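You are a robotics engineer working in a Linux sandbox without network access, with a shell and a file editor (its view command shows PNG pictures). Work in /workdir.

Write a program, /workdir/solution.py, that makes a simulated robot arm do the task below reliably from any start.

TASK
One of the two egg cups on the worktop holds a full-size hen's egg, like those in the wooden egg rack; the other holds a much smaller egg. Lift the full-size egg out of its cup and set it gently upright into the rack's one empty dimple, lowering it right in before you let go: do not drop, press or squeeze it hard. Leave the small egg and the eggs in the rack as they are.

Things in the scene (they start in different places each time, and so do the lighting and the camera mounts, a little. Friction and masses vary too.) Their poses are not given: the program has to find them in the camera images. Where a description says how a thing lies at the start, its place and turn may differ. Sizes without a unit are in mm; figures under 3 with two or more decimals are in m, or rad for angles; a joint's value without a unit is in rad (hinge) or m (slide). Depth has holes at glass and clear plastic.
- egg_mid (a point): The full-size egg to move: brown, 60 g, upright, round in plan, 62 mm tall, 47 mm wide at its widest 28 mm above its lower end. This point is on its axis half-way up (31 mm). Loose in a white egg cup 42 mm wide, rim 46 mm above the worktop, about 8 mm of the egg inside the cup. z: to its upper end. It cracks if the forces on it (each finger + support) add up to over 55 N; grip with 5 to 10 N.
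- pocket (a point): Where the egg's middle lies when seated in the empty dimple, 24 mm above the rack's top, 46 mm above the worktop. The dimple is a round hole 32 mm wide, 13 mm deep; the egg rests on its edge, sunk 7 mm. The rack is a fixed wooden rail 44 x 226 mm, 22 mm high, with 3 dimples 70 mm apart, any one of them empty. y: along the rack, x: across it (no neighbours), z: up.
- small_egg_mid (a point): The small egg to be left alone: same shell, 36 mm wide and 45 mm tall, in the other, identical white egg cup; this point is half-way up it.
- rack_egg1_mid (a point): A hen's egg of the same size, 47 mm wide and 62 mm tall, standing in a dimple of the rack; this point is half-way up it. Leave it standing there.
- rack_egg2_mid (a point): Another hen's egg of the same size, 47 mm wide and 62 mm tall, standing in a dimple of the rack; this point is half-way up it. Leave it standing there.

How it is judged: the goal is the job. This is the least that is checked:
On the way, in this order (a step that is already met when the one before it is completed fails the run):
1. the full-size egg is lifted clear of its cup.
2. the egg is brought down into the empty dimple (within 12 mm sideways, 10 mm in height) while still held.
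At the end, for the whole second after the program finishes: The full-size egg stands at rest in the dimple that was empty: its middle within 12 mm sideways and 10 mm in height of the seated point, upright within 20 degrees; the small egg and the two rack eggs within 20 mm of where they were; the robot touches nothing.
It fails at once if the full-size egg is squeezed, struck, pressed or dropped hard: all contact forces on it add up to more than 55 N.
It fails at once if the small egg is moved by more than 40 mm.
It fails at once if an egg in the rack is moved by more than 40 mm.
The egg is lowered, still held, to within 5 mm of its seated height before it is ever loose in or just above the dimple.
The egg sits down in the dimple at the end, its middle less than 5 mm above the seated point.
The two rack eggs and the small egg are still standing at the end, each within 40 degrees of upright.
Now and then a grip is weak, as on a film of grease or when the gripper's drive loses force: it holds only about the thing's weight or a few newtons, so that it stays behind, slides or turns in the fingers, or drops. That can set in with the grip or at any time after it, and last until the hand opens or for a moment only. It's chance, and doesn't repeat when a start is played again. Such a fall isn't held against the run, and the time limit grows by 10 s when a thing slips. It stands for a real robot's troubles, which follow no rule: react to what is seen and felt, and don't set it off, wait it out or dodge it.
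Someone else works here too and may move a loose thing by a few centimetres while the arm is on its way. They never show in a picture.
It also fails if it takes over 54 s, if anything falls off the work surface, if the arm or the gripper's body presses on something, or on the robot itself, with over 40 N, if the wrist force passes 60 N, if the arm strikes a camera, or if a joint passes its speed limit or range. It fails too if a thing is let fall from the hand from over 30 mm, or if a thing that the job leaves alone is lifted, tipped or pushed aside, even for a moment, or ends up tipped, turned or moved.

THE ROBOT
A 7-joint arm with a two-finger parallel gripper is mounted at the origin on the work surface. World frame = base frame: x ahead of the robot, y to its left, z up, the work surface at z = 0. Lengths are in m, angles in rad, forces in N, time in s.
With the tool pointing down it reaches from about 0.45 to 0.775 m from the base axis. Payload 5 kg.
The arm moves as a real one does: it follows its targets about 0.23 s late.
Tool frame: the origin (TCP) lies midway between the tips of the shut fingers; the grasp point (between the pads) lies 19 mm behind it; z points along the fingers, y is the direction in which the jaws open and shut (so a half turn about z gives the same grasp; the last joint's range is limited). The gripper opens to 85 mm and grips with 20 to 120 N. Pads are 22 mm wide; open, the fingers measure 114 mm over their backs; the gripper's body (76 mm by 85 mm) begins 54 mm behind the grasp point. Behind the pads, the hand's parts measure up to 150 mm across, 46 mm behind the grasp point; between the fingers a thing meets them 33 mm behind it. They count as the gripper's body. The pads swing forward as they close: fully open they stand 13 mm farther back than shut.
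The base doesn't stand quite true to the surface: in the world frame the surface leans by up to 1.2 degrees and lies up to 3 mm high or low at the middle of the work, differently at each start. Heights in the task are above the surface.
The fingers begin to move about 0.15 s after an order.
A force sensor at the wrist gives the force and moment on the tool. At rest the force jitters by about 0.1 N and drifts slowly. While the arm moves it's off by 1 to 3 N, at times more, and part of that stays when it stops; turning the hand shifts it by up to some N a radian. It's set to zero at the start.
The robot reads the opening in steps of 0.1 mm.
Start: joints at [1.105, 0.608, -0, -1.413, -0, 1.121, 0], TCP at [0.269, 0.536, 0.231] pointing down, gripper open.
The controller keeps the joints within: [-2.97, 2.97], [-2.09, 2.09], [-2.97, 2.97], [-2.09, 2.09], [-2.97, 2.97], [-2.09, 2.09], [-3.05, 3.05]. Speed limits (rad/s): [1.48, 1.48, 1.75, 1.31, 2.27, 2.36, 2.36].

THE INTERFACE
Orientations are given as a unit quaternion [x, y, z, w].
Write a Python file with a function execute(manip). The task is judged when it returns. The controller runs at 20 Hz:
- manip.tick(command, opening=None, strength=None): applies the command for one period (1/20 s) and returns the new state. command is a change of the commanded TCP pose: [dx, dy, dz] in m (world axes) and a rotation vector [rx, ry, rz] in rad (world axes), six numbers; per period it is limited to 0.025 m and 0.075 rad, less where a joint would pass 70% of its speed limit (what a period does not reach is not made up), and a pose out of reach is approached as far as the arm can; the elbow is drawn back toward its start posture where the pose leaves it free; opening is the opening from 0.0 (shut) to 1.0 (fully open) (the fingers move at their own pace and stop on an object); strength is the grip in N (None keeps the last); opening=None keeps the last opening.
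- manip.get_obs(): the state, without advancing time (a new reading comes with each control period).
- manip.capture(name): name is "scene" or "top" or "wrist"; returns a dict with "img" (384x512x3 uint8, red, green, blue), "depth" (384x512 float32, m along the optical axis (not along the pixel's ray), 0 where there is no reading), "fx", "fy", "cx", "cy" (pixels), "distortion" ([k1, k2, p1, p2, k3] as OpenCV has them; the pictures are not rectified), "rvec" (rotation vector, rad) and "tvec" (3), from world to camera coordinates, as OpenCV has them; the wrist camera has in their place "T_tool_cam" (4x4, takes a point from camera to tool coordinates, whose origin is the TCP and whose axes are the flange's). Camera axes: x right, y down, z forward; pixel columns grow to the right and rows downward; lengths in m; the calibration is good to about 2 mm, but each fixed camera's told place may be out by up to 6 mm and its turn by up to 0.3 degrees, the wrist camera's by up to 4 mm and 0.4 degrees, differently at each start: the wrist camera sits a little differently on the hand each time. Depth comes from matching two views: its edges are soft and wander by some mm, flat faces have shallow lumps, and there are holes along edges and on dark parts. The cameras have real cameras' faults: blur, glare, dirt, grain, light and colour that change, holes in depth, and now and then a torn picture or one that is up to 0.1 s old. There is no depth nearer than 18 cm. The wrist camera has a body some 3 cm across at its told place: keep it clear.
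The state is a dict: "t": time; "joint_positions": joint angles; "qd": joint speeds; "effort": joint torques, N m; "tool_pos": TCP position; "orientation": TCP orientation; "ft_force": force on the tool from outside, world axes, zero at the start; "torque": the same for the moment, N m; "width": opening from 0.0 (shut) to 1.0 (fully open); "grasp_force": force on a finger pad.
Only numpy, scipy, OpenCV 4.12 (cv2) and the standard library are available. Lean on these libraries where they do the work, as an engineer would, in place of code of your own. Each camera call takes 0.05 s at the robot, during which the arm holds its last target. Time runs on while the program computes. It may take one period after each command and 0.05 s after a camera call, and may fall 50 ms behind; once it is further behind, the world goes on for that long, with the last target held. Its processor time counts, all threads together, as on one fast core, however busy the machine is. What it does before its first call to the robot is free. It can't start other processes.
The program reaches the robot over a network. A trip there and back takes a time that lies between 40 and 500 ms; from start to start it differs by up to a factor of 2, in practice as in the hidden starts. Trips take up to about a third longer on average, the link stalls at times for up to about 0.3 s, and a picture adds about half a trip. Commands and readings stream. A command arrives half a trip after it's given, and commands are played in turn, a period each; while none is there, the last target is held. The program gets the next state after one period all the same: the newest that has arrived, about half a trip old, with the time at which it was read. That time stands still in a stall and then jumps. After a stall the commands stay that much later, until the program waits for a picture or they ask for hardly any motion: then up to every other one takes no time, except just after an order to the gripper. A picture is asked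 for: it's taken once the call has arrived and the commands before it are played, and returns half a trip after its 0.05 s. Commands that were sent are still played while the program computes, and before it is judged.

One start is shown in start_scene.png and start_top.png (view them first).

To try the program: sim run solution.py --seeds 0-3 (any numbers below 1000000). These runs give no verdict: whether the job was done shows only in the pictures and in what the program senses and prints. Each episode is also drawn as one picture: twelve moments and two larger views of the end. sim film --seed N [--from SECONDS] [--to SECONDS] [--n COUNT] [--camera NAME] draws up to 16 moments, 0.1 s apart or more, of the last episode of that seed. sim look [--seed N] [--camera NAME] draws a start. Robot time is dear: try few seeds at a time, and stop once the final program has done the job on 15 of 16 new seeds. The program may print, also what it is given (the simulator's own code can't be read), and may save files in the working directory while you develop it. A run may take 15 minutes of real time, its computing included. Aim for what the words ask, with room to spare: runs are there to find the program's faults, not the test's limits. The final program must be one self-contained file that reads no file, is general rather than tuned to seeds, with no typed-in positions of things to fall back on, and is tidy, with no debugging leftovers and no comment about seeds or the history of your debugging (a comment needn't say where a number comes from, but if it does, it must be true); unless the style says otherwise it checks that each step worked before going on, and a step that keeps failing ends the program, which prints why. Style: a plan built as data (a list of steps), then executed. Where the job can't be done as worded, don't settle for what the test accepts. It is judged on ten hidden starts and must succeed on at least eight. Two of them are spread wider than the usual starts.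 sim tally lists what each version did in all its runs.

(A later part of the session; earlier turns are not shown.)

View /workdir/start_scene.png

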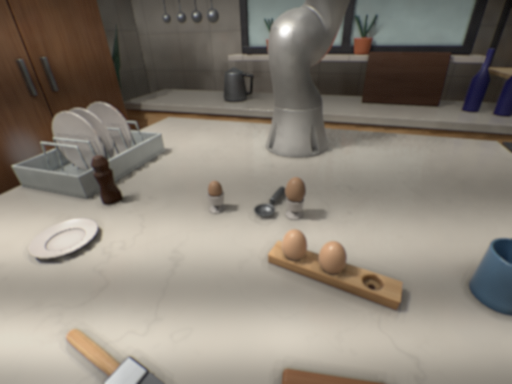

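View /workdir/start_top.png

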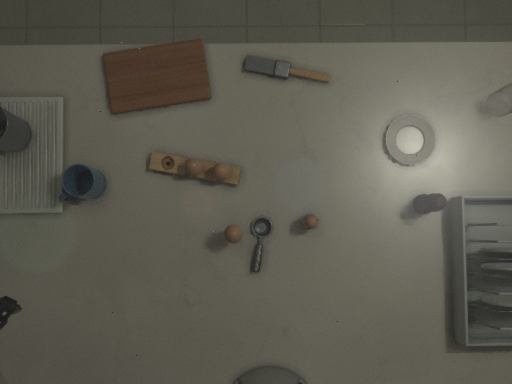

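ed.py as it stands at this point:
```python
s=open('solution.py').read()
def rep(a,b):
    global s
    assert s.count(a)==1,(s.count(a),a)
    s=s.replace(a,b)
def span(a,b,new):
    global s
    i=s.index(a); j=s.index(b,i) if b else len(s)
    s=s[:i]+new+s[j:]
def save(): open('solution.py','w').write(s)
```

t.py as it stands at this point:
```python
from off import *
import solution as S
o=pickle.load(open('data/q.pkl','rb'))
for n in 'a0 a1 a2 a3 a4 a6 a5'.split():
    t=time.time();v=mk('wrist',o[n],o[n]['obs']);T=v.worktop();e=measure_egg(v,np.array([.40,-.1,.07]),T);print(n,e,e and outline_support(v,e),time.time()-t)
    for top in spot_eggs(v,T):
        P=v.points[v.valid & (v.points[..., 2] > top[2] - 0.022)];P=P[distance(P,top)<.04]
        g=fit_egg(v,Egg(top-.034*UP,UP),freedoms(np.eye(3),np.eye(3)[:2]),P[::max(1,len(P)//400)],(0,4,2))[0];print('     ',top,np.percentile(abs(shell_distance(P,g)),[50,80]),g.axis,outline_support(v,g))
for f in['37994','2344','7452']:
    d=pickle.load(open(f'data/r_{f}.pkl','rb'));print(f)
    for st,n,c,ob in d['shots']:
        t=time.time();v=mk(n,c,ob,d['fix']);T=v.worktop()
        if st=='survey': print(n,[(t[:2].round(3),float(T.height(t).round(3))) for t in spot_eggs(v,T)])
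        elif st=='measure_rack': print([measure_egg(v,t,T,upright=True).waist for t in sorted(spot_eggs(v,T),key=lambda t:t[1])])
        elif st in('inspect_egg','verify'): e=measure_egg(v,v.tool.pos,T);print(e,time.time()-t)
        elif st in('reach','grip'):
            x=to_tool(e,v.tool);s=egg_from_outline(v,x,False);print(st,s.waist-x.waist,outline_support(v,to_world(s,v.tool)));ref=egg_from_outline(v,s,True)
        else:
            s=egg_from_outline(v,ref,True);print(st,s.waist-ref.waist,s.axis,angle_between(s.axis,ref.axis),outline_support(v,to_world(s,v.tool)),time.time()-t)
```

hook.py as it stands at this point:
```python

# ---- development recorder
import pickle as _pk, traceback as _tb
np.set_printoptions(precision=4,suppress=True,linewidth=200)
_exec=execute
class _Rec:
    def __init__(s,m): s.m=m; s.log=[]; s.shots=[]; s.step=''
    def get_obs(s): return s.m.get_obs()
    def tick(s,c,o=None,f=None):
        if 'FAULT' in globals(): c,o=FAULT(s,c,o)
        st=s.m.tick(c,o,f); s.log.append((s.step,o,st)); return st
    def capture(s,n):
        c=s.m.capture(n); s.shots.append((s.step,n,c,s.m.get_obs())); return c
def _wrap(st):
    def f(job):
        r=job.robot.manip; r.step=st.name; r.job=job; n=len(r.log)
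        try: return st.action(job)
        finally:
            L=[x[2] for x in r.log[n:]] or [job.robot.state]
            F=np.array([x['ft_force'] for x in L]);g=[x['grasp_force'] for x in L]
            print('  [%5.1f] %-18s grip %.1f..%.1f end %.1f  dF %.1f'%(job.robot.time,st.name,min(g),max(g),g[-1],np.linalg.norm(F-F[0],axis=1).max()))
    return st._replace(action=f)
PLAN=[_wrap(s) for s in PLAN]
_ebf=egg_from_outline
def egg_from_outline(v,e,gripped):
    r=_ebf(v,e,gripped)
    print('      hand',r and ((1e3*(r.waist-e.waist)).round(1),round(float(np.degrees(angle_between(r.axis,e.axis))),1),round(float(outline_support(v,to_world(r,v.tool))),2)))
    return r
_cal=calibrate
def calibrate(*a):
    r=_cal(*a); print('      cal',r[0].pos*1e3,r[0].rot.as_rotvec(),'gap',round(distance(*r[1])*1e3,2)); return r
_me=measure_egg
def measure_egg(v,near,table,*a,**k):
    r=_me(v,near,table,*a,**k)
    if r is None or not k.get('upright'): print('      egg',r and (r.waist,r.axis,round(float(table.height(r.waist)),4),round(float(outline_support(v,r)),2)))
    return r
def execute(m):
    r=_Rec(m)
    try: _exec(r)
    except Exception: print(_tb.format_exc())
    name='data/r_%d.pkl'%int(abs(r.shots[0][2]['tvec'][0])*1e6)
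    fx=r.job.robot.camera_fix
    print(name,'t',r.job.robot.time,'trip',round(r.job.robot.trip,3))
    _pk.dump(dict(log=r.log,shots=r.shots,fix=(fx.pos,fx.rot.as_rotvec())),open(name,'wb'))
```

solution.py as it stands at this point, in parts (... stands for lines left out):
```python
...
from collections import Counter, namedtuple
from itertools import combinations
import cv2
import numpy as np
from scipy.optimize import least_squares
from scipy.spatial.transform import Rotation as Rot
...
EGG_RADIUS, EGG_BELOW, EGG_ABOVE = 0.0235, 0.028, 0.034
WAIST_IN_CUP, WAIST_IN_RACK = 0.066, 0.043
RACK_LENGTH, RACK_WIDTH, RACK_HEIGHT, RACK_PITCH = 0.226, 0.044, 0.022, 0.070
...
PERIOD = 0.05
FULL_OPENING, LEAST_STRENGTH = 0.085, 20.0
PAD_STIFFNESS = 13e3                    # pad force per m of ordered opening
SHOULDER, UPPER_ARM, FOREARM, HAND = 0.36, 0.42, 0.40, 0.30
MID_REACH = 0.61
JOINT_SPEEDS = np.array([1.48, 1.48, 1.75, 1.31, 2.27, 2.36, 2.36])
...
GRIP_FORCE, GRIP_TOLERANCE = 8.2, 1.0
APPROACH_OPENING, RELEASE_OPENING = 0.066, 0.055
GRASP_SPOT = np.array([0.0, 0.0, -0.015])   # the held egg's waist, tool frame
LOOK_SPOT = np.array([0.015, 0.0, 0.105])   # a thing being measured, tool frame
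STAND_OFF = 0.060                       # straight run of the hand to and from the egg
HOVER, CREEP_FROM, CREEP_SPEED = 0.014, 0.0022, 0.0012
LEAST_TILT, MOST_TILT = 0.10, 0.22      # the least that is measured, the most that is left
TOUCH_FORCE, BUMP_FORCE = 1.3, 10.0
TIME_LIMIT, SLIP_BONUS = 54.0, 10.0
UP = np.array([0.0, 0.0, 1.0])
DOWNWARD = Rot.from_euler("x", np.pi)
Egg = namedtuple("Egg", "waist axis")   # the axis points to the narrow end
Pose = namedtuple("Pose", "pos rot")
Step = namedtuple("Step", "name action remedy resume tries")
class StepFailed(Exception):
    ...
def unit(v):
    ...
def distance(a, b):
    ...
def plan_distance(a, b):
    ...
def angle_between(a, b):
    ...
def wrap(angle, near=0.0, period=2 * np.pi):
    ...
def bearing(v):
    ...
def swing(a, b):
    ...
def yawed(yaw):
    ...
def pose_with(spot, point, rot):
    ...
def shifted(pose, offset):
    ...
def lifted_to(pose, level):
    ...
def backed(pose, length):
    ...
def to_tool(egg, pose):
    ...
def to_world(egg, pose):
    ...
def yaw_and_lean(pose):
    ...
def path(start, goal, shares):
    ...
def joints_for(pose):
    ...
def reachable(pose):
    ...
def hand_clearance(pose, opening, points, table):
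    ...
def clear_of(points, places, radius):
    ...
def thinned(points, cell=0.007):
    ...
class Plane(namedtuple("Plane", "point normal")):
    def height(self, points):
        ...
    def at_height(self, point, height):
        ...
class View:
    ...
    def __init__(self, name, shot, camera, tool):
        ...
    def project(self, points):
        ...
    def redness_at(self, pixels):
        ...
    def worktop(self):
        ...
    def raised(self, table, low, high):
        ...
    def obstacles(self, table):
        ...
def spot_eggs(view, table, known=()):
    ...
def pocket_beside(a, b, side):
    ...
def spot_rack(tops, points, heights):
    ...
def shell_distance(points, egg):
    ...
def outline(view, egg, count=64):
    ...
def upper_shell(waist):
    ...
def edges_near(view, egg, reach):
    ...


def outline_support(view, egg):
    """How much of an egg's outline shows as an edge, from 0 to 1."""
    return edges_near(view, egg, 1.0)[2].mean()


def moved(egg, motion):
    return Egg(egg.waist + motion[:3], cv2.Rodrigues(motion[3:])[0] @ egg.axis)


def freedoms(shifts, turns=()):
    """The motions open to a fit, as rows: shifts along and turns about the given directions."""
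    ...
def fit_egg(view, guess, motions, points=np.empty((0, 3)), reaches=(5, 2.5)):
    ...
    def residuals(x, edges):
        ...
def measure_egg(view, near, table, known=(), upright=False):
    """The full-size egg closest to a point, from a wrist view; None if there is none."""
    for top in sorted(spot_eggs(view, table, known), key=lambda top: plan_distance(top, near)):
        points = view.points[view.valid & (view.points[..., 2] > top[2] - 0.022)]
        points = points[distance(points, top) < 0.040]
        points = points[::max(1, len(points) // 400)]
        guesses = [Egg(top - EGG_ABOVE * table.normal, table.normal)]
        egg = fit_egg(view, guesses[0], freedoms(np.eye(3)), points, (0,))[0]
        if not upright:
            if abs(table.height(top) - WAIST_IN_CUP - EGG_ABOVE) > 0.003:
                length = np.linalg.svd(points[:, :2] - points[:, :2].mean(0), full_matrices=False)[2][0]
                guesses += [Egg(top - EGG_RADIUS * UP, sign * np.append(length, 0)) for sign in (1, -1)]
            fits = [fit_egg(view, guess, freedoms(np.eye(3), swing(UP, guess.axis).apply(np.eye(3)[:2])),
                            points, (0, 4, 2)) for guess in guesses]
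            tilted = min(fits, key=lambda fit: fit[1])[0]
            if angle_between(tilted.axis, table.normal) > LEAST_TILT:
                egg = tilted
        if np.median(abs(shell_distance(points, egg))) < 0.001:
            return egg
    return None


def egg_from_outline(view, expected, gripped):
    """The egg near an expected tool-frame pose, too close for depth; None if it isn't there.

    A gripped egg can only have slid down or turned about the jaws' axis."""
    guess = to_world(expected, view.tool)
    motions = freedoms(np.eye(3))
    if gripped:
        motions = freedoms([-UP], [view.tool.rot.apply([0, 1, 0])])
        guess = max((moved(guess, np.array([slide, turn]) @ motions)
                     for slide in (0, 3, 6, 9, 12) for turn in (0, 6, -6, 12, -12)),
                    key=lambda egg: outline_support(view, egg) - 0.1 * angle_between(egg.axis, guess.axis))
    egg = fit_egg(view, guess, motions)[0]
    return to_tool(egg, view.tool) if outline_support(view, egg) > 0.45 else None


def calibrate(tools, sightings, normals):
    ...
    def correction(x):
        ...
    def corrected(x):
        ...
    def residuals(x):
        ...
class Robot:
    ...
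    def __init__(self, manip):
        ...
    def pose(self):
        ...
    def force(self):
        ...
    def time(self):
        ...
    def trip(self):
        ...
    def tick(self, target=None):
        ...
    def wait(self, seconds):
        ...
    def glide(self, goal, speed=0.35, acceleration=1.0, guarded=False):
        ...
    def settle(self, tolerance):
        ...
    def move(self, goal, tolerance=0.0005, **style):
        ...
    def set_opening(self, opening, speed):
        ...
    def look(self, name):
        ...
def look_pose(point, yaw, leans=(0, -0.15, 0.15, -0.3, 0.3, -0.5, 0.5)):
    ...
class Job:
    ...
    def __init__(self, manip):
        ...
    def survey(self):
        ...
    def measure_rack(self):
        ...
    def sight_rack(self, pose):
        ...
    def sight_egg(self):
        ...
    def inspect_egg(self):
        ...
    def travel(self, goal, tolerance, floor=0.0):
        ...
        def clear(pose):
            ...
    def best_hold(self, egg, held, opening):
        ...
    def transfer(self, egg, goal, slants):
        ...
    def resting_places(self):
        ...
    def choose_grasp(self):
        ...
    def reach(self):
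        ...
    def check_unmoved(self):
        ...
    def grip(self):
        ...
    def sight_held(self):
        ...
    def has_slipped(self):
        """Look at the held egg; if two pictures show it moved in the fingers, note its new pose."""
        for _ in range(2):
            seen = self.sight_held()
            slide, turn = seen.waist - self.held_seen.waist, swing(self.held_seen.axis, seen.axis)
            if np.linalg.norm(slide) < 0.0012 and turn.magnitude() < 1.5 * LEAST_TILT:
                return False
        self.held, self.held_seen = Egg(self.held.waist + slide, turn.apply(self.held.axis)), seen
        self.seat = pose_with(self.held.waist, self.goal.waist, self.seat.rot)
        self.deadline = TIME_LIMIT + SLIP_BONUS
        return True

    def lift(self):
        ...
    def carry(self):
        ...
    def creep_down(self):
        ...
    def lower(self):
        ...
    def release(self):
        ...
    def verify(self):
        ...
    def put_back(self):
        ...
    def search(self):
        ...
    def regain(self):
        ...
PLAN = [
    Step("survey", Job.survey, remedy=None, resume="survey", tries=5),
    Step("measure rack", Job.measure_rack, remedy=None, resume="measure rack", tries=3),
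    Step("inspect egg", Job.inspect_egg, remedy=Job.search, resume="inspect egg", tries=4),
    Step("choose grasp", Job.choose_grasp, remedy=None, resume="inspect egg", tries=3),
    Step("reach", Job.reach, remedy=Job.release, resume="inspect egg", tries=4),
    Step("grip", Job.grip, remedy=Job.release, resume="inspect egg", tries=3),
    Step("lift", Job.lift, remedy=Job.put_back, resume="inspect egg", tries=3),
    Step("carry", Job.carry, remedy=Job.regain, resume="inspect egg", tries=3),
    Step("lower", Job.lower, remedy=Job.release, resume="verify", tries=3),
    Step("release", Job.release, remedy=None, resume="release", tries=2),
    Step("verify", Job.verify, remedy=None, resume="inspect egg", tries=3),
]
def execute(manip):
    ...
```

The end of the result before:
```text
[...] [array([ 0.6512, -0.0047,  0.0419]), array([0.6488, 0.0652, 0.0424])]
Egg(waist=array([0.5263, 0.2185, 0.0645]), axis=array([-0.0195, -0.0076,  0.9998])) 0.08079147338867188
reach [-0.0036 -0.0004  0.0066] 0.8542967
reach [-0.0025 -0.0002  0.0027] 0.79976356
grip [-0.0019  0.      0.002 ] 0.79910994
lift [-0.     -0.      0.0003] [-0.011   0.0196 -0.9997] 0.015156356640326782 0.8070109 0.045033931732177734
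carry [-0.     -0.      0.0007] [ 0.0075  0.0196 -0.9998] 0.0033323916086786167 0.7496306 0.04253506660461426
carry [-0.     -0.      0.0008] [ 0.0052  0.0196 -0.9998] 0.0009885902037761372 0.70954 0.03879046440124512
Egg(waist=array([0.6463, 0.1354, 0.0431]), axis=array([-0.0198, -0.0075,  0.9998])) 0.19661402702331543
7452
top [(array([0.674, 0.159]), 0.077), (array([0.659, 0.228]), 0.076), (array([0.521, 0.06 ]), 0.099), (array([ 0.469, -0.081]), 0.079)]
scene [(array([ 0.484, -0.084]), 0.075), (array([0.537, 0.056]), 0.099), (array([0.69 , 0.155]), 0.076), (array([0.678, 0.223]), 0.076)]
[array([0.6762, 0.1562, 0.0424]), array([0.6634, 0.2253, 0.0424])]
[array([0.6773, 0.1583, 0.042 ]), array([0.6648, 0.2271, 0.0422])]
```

```bash
cd /workdir; cat > e2.py <<'EOF'
from ed import *
rep('''        if np.median(abs(shell_distance(points, egg))) < 0.001:
''','''        if np.median(abs(shell_distance(points, egg))) < 0.001 and outline_filled(view, egg) > 0.8:
''')
rep('''def moved(''','''def outline_filled(view, egg):
    """The share of the depth just inside an egg's outline that is on its shell; low for a small egg."""
    rim = outline(view, egg)
    pixels = np.rint(0.15 * rim.mean(0) + 0.85 * rim).astype(int)
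    rows, columns = np.clip(pixels[:, ::-1], 0, np.array(view.valid.shape) - 1).T
    points = view.points[rows, columns][view.valid[rows, columns]]
    return np.sum(abs(shell_distance(points, egg)) < 0.0025) / max(len(points), 24)


def moved(''')
rep("< 0.0012 and turn","< 0.0016 and turn")
rep("egg) > 0.45 else","egg) > 0.35 else")
save()
EOF
python3 e2.py; sed -i 's/g.axis,outline_support(v,g)/g.axis,outline_filled(v,g)/; /st==.measure_rack/d' t.py; python3 t.py | head -28
sed -i 's/round(float(outline_support(v,r)),2)/round(float(outline_filled(v,r)),2)/' hook.py
cat solution.py hook.py > dev.py; sim run dev.py --seeds 0,1,4,5
```

```text
a0 Egg(waist=array([0.4398, 0.0376, 0.0718]), axis=array([-0.0016, -0.006 ,  1.    ])) 0.9649265 0.2474520206451416
      [ 0.4052 -0.102   0.084 ] [0.0007 0.0014] [-0.1786  0.4692  0.8648] 0.525
      [0.4383 0.0364 0.106 ] [0.0004 0.0007] [-0.0564  0.0095  0.9984] 1.0
a1 Egg(waist=array([ 0.4014, -0.1173,  0.0518]), axis=array([0.1801, 0.6633, 0.7263])) 0.32973307 0.19327759742736816
      [0.4398 0.04   0.1052] [0.0004 0.0007] [0.0288 0.0231 0.9993] 1.0
      [ 0.6619 -0.0231  0.0523] [0.0017 0.003 ] [ 0.152  -0.9261  0.3453] 0.07547169811320754
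      [ 0.4056 -0.0969  0.0809] [0.0008 0.0015] [0.1947 0.663  0.7229] 0.8846153846153846
a2 Egg(waist=array([0.4379, 0.0385, 0.0716]), axis=array([ 0.0036, -0.0175,  0.9998])) 0.9816308 0.2390897274017334
      [0.4416 0.0368 0.1056] [0.0004 0.0007] [ 0.0596 -0.0293  0.9978] 1.0
      [ 0.4075 -0.1006  0.0819] [0.0006 0.0012] [0.4186 0.3596 0.8339] 0.39215686274509803
a3 Egg(waist=array([0.4384, 0.0365, 0.0717]), axis=array([ 0.0046, -0.0097,  0.9999])) 0.9893116 0.08603811264038086
      [0.4386 0.0371 0.1059] [0.0004 0.0007] [0.0137 0.0309 0.9994] 1.0
a4 Egg(waist=array([0.4383, 0.0377, 0.0719]), axis=array([ 0.0077, -0.0092,  0.9999])) 0.97590923 0.33738088607788086
      [0.4383 0.0428 0.106 ] [0.0004 0.0007] [0.0001 0.0314 0.9995] 1.0
      [ 0.6614 -0.0256  0.0524] [0.0012 0.0022] [ 0.0856 -0.6506  0.7546] 0.11666666666666667
      [ 0.4055 -0.0984  0.0831] [0.0005 0.0011] [0.122  0.662  0.7395] 0.6097560975609756
      [ 0.6525 -0.152   0.0772] [0.0006 0.0011] [-0.0363  0.0977  0.9946] 0.984375
a6 Egg(waist=array([0.4376, 0.0371, 0.0724]), axis=array([ 0.0067, -0.0091,  0.9999])) 0.9979057 0.24046683311462402
      [0.4381 0.0395 0.1066] [0.0004 0.0007] [0.035  0.0436 0.9984] 1.0
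      [ 0.6616 -0.0226  0.0514] [0.0014 0.0027] [ 0.1413 -0.9249  0.353 ] 0.10909090909090909
      [ 0.3944 -0.0935  0.0703] [0.0012 0.0022] [-0.2888  0.1388  0.9473] 0.7083333333333334
      [ 0.6635 -0.144   0.0716] [0.0005 0.0009] [-0.019  -0.0431  0.9989] 0.875
a5 Egg(waist=array([ 0.4064, -0.1112,  0.0355]), axis=array([-0.0896,  0.4551,  0.8859])) 0.18083744 0.2213592529296875
      [0.4399 0.0397 0.106 ] [0.0004 0.0007] [-0.0134  0.047   0.9988] 1.0
      [ 0.3981 -0.0903  0.0622] [0.0008 0.0017] [-0.0948  0.4624  0.8816] 1.0
37994
top [(array([ 0.539, -0.047]), 0.08), (array([ 0.524, -0.117]), 0.076), (array([0.486, 0.122]), 0.081), (array([ 0.373, -0.201]), 0.099)]
scene [(array([ 0.374, -0.2  ]), 0.096), (array([ 0.53 , -0.112]), 0.075), (array([ 0.542, -0.045]), 0.074), (array([0.486, 0.122]), 0.075)]
seed 0: ran (30.31 s, 0.57 s of it while the program computed)
  peaks (forces smoothed over 0.04 s; joint_speed as a share of its limit): {'wrist_N': 2.83, 'joint_speed': 0.49}
  printed:
      [  0.4] survey             grip 0.0..0.0 end 0.0  dF 0.0
          cal [ 0.7602 -0.0209  2.63  ] [-0.0042  0.0021  0.0009] gap 140.35
      [  8.9] measure rack       grip 0.0..0.0 end 0.0  dF 6.3
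          egg (array([0.439 , 0.0379, 0.069 ]), array([-0.0001, -0.0117,  0.9999]), 0.066, 1.0)
          egg (array([0.439 , 0.038 , 0.0691]), array([-0.0001, -0.0118,  0.9999]), 0.0661, 1.0)
      [ 11.8] inspect egg        grip 0.0..0.0 end 0.0  dF 4.2
      [ 11.8] choose grasp       grip 0.0..0.0 end 0.0  dF 0.0
          hand (array([-2.2, -0. ,  5.1]), 0.0, 0.95)
          hand (array([-2.4,  0. ,  3.3]), 0.0, 0.89)
      [ 15.0] reach              grip 0.0..0.0 end 0.0  dF 1.5
          hand (array([-1.6,  0.1,  2.4]), 0.0, 0.89)
          hand (array([-0. ,  0. , -0.2]), 1.1, 0.87)
      [ 16.7] grip               grip 0.0..7.8 end 7.8  dF 1.3
          hand (array([-0.,  0., -0.]), 0.1, 0.88)
      [ 17.5] lift               grip 7.8..7.8 end 7.8  dF 1.8
          hand (array([-0. ,  0. , -0.2]), 0.6, 0.79)
          hand (array([ 0. , -0. ,  1.3]), 0.0, 0.63)
      [ 21.8] carry              grip 7.8..7.8 end 7.8  dF 1.8
      [ 25.3] lower              grip 7.8..7.9 end 7.9  dF 2.2
      [ 26.6] release            grip 0.0..7.9 end 0.0  dF 3.1
          egg (array([ 0.6709, -0.0903,  0.0442]), array([-0.0007, -0.0123,  0.9999]), 0.0423, 1.0)
          egg (array([ 0.6708, -0.0902,  0.0443]), array([-0.0007, -0.0122,  0.9999]), 0.0424, 1.0)
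      [ 28.8] verify             grip 0.0..0.0 end 0.0  dF 1.9
    Done: the egg stands in the dimple.
    data/r_5442.pkl t 28.825 trip 0.103
seed 1: ran (27.06 s, 0.61 s of it while the program computed)
  peaks (forces smoothed over 0.04 s; joint_speed as a share of its limit): {'wrist_N': 2.29, 'joint_speed': 0.48}
  printed:
      [  0.3] survey             grip 0.0..0.0 end 0.0  dF 0.0
          cal [0.3396 4.0896 1.9691] [-0.0011  0.0021  0.0009] gap 70.09
      [  7.8] measure rack       grip 0.0..0.0 end 0.0  dF 4.2
          egg (array([0.523 , 0.0543, 0.0665]), array([ 0.017 , -0.0003,  0.9999]), 0.066, 1.0)
          egg (array([0.5232, 0.0543, 0.0665]), array([ 0.0171, -0.    ,  0.9999]), 0.066, 1.0)
      [ 10.3] inspect egg        grip 0.0..0.0 end 0.0  dF 2.3
      [ 10.3] choose grasp       grip 0.0..0.0 end 0.0  dF 0.0
          hand (array([-2.8, -0.2,  6.7]), 0.0, 0.87)
          hand (array([-3.7, -0.3,  4.9]), 0.0, 0.81)
      [ 13.3] reach              grip 0.0..0.0 end 0.0  dF 1.3
          hand (array([-2.5,  0. ,  3.5]), 0.0, 0.72)
          hand (array([-0. ,  0. , -0.3]), 1.0, 0.73)
      [ 15.0] grip               grip 0.0..7.8 end 7.8  dF 1.4
          hand (array([ 0. , -0. ,  0.2]), 0.7, 0.73)
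      [ 15.7] lift               grip 7.8..7.8 end 7.8  dF 2.4
          hand (array([ 0. , -0. ,  0.4]), 2.2, 0.58)
          hand (array([ 0. , -0. ,  0.5]), 3.9, 0.5)
      [ 19.5] carry              grip 7.8..7.8 end 7.8  dF 1.5
      [ 22.4] lower              grip 7.8..7.9 end 7.9  dF 2.3
      [ 23.7] release            grip 0.0..7.9 end 0.0  dF 3.4
          egg (array([0.6916, 0.0854, 0.0404]), array([ 0.0167, -0.0009,  0.9999]), 0.0423, 1.0)
          egg (array([0.6918, 0.0854, 0.0402]), array([ 0.0168, -0.0007,  0.9999]), 0.0422, 1.0)
      [ 25.6] verify             grip 0.0..0.0 end 0.0  dF 1.3
    Done: the egg stands in the dimple.
    data/r_7452.pkl t 25.5583 trip 0.078
seed 4: ran (27.53 s, 0.66 s of it while the program computed)
  peaks (forces smoothed over 0.04 s; joint_speed as a share of its limit): {'wrist_N': 2.63, 'joint_speed': 0.49}
  printed:
      [  0.4] survey             grip 0.0..0.0 end 0.0  dF 0.0
          cal [-1.8267  1.0286 -1.8839] [-0.0013  0.0021  0.0018] gap 69.86
      [  8.4] measure rack       grip 0.0..0.0 end 0.0  dF 3.6
          egg (array([0.469 , 0.0966, 0.0701]), array([0.0125, 0.0021, 0.9999]), 0.0661, 1.0)
          egg (array([0.4689, 0.0965, 0.07  ]), array([0.0126, 0.002 , 0.9999]), 0.066, 1.0)
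      [ 10.8] inspect egg        grip 0.0..0.0 end 0.0  dF 1.7
      [ 10.8] choose grasp       grip 0.0..0.0 end 0.0  dF 0.0
          hand (array([-2.8, -0. ,  7.9]), 0.0, 0.92)
          hand (array([-3.1, -0.5,  6.3]), 0.0, 0.89)
      [ 14.0] reach              grip 0.0..0.0 end 0.0  dF 1.4
          hand (array([-2.2, -0.3,  4.9]), 0.0, 0.88)
          hand (array([ 0. ,  0. , -0.3]), 4.1, 0.89)
      [ 15.7] grip               grip 0.0..7.8 end 7.8  dF 1.6
          hand (array([-0. , -0. ,  0.1]), 0.5, 0.86)
      [ 16.6] lift               grip 7.8..7.8 end 7.8  dF 2.7
          hand (array([ 0. ,  0. , -1.5]), 4.5, 0.71)
          hand (array([ 0. ,  0. , -1.4]), 6.9, 0.61)
      [ 19.9] carry              grip 7.8..7.8 end 7.8  dF 2.0
      [ 22.8] lower              grip 7.8..7.9 end 7.9  dF 2.4
      [ 24.1] release            grip 0.0..7.9 end 0.0  dF 3.8
          egg (array([0.5547, 0.0021, 0.0457]), array([0.0124, 0.0017, 0.9999]), 0.0421, 1.0)
          egg (array([0.5548, 0.0021, 0.0457]), array([0.0123, 0.002 , 0.9999]), 0.0422, 1.0)
      [ 26.0] verify             grip 0.0..0.0 end 0.0  dF 1.9
    Done: the egg stands in the dimple.
    data/r_16467.pkl t 26.0167 trip 0.106
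seed 5: ran (31.02 s, 0.56 s of it while the program computed)
  peaks (forces smoothed over 0.04 s; joint_speed as a share of its limit): {'wrist_N': 2.39, 'joint_speed': 0.49}
  printed:
      [  0.5] survey             grip 0.0..0.0 end 0.0  dF 0.0
          cal [-3.8995  0.2527 -0.6426] [ 0.0007  0.0008 -0.0002] gap 140.12
      [  9.5] measure rack       grip 0.0..0.0 end 0.0  dF 3.3
          egg (array([ 0.4897, -0.099 ,  0.0633]), array([ 0.001 , -0.0181,  0.9998]), 0.0661, 1.0)
          egg (array([ 0.4899, -0.099 ,  0.0635]), array([ 0.001 , -0.0179,  0.9998]), 0.0663, 1.0)
      [ 12.4] inspect egg        grip 0.0..0.0 end 0.0  dF 2.0
      [ 12.4] choose grasp       grip 0.0..0.0 end 0.0  dF 0.0
          hand (array([-3. , -0.1,  6.2]), 0.0, 0.91)
          hand (array([-2.5, -0.2,  2.9]), 0.0, 0.83)
      [ 15.8] reach              grip 0.0..0.0 end 0.0  dF 1.7
          hand (array([-1.6,  0.1,  2.1]), 0.0, 0.86)
          hand (array([-0. ,  0. , -0.3]), 1.4, 0.84)
      [ 17.8] grip               grip 0.0..7.8 end 7.8  dF 1.8
          hand (array([-0. ,  0. , -0.4]), 1.4, 0.85)
      [ 18.7] lift               grip 7.8..7.8 end 7.8  dF 2.5
          hand (array([-0. ,  0. , -0.1]), 1.0, 0.79)
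          hand (array([-0. ,  0. , -0.3]), 4.6, 0.61)
      [ 22.9] carry              grip 7.8..7.8 end 7.8  dF 1.5
      [ 26.1] lower              grip 7.8..7.9 end 7.9  dF 1.9
      [ 27.4] release            grip 0.0..7.9 end 0.0  dF 2.7
          egg (array([ 0.6936, -0.0395,  0.041 ]), array([ 0.0009, -0.0183,  0.9998]), 0.0425, 1.0)
          egg (array([ 0.6935, -0.0396,  0.0409]), array([ 0.0009, -0.0182,  0.9998]), 0.0424, 1.0)
      [ 29.5] verify             grip 0.0..0.0 end 0.0  dF 1.6
    Done: the egg stands in the dimple.
    data/r_4740.pkl t 29.4833 trip 0.144
seed 0 drawn, picture: /workdir/pics/film_12_0.png
seed 1 drawn, picture: /workdir/pics/film_12_1.png
seed 4 drawn, picture: /workdir/pics/film_12_4.png
seed 5 drawn, picture: /workdir/pics/film_12_5.png
4 run
Traceback (most recent call last):
  File "/workdir/t.py", line 18, in <module>
    s=egg_from_outline(v,ref,True);print(st,s.waist-ref.waist,s.axis,angle_between(s.axis,ref.axis),outline_support(v,to_world(s,v.tool)),time.time()-t)
                         ^^^
NameError: name 'ref' is not defined
```

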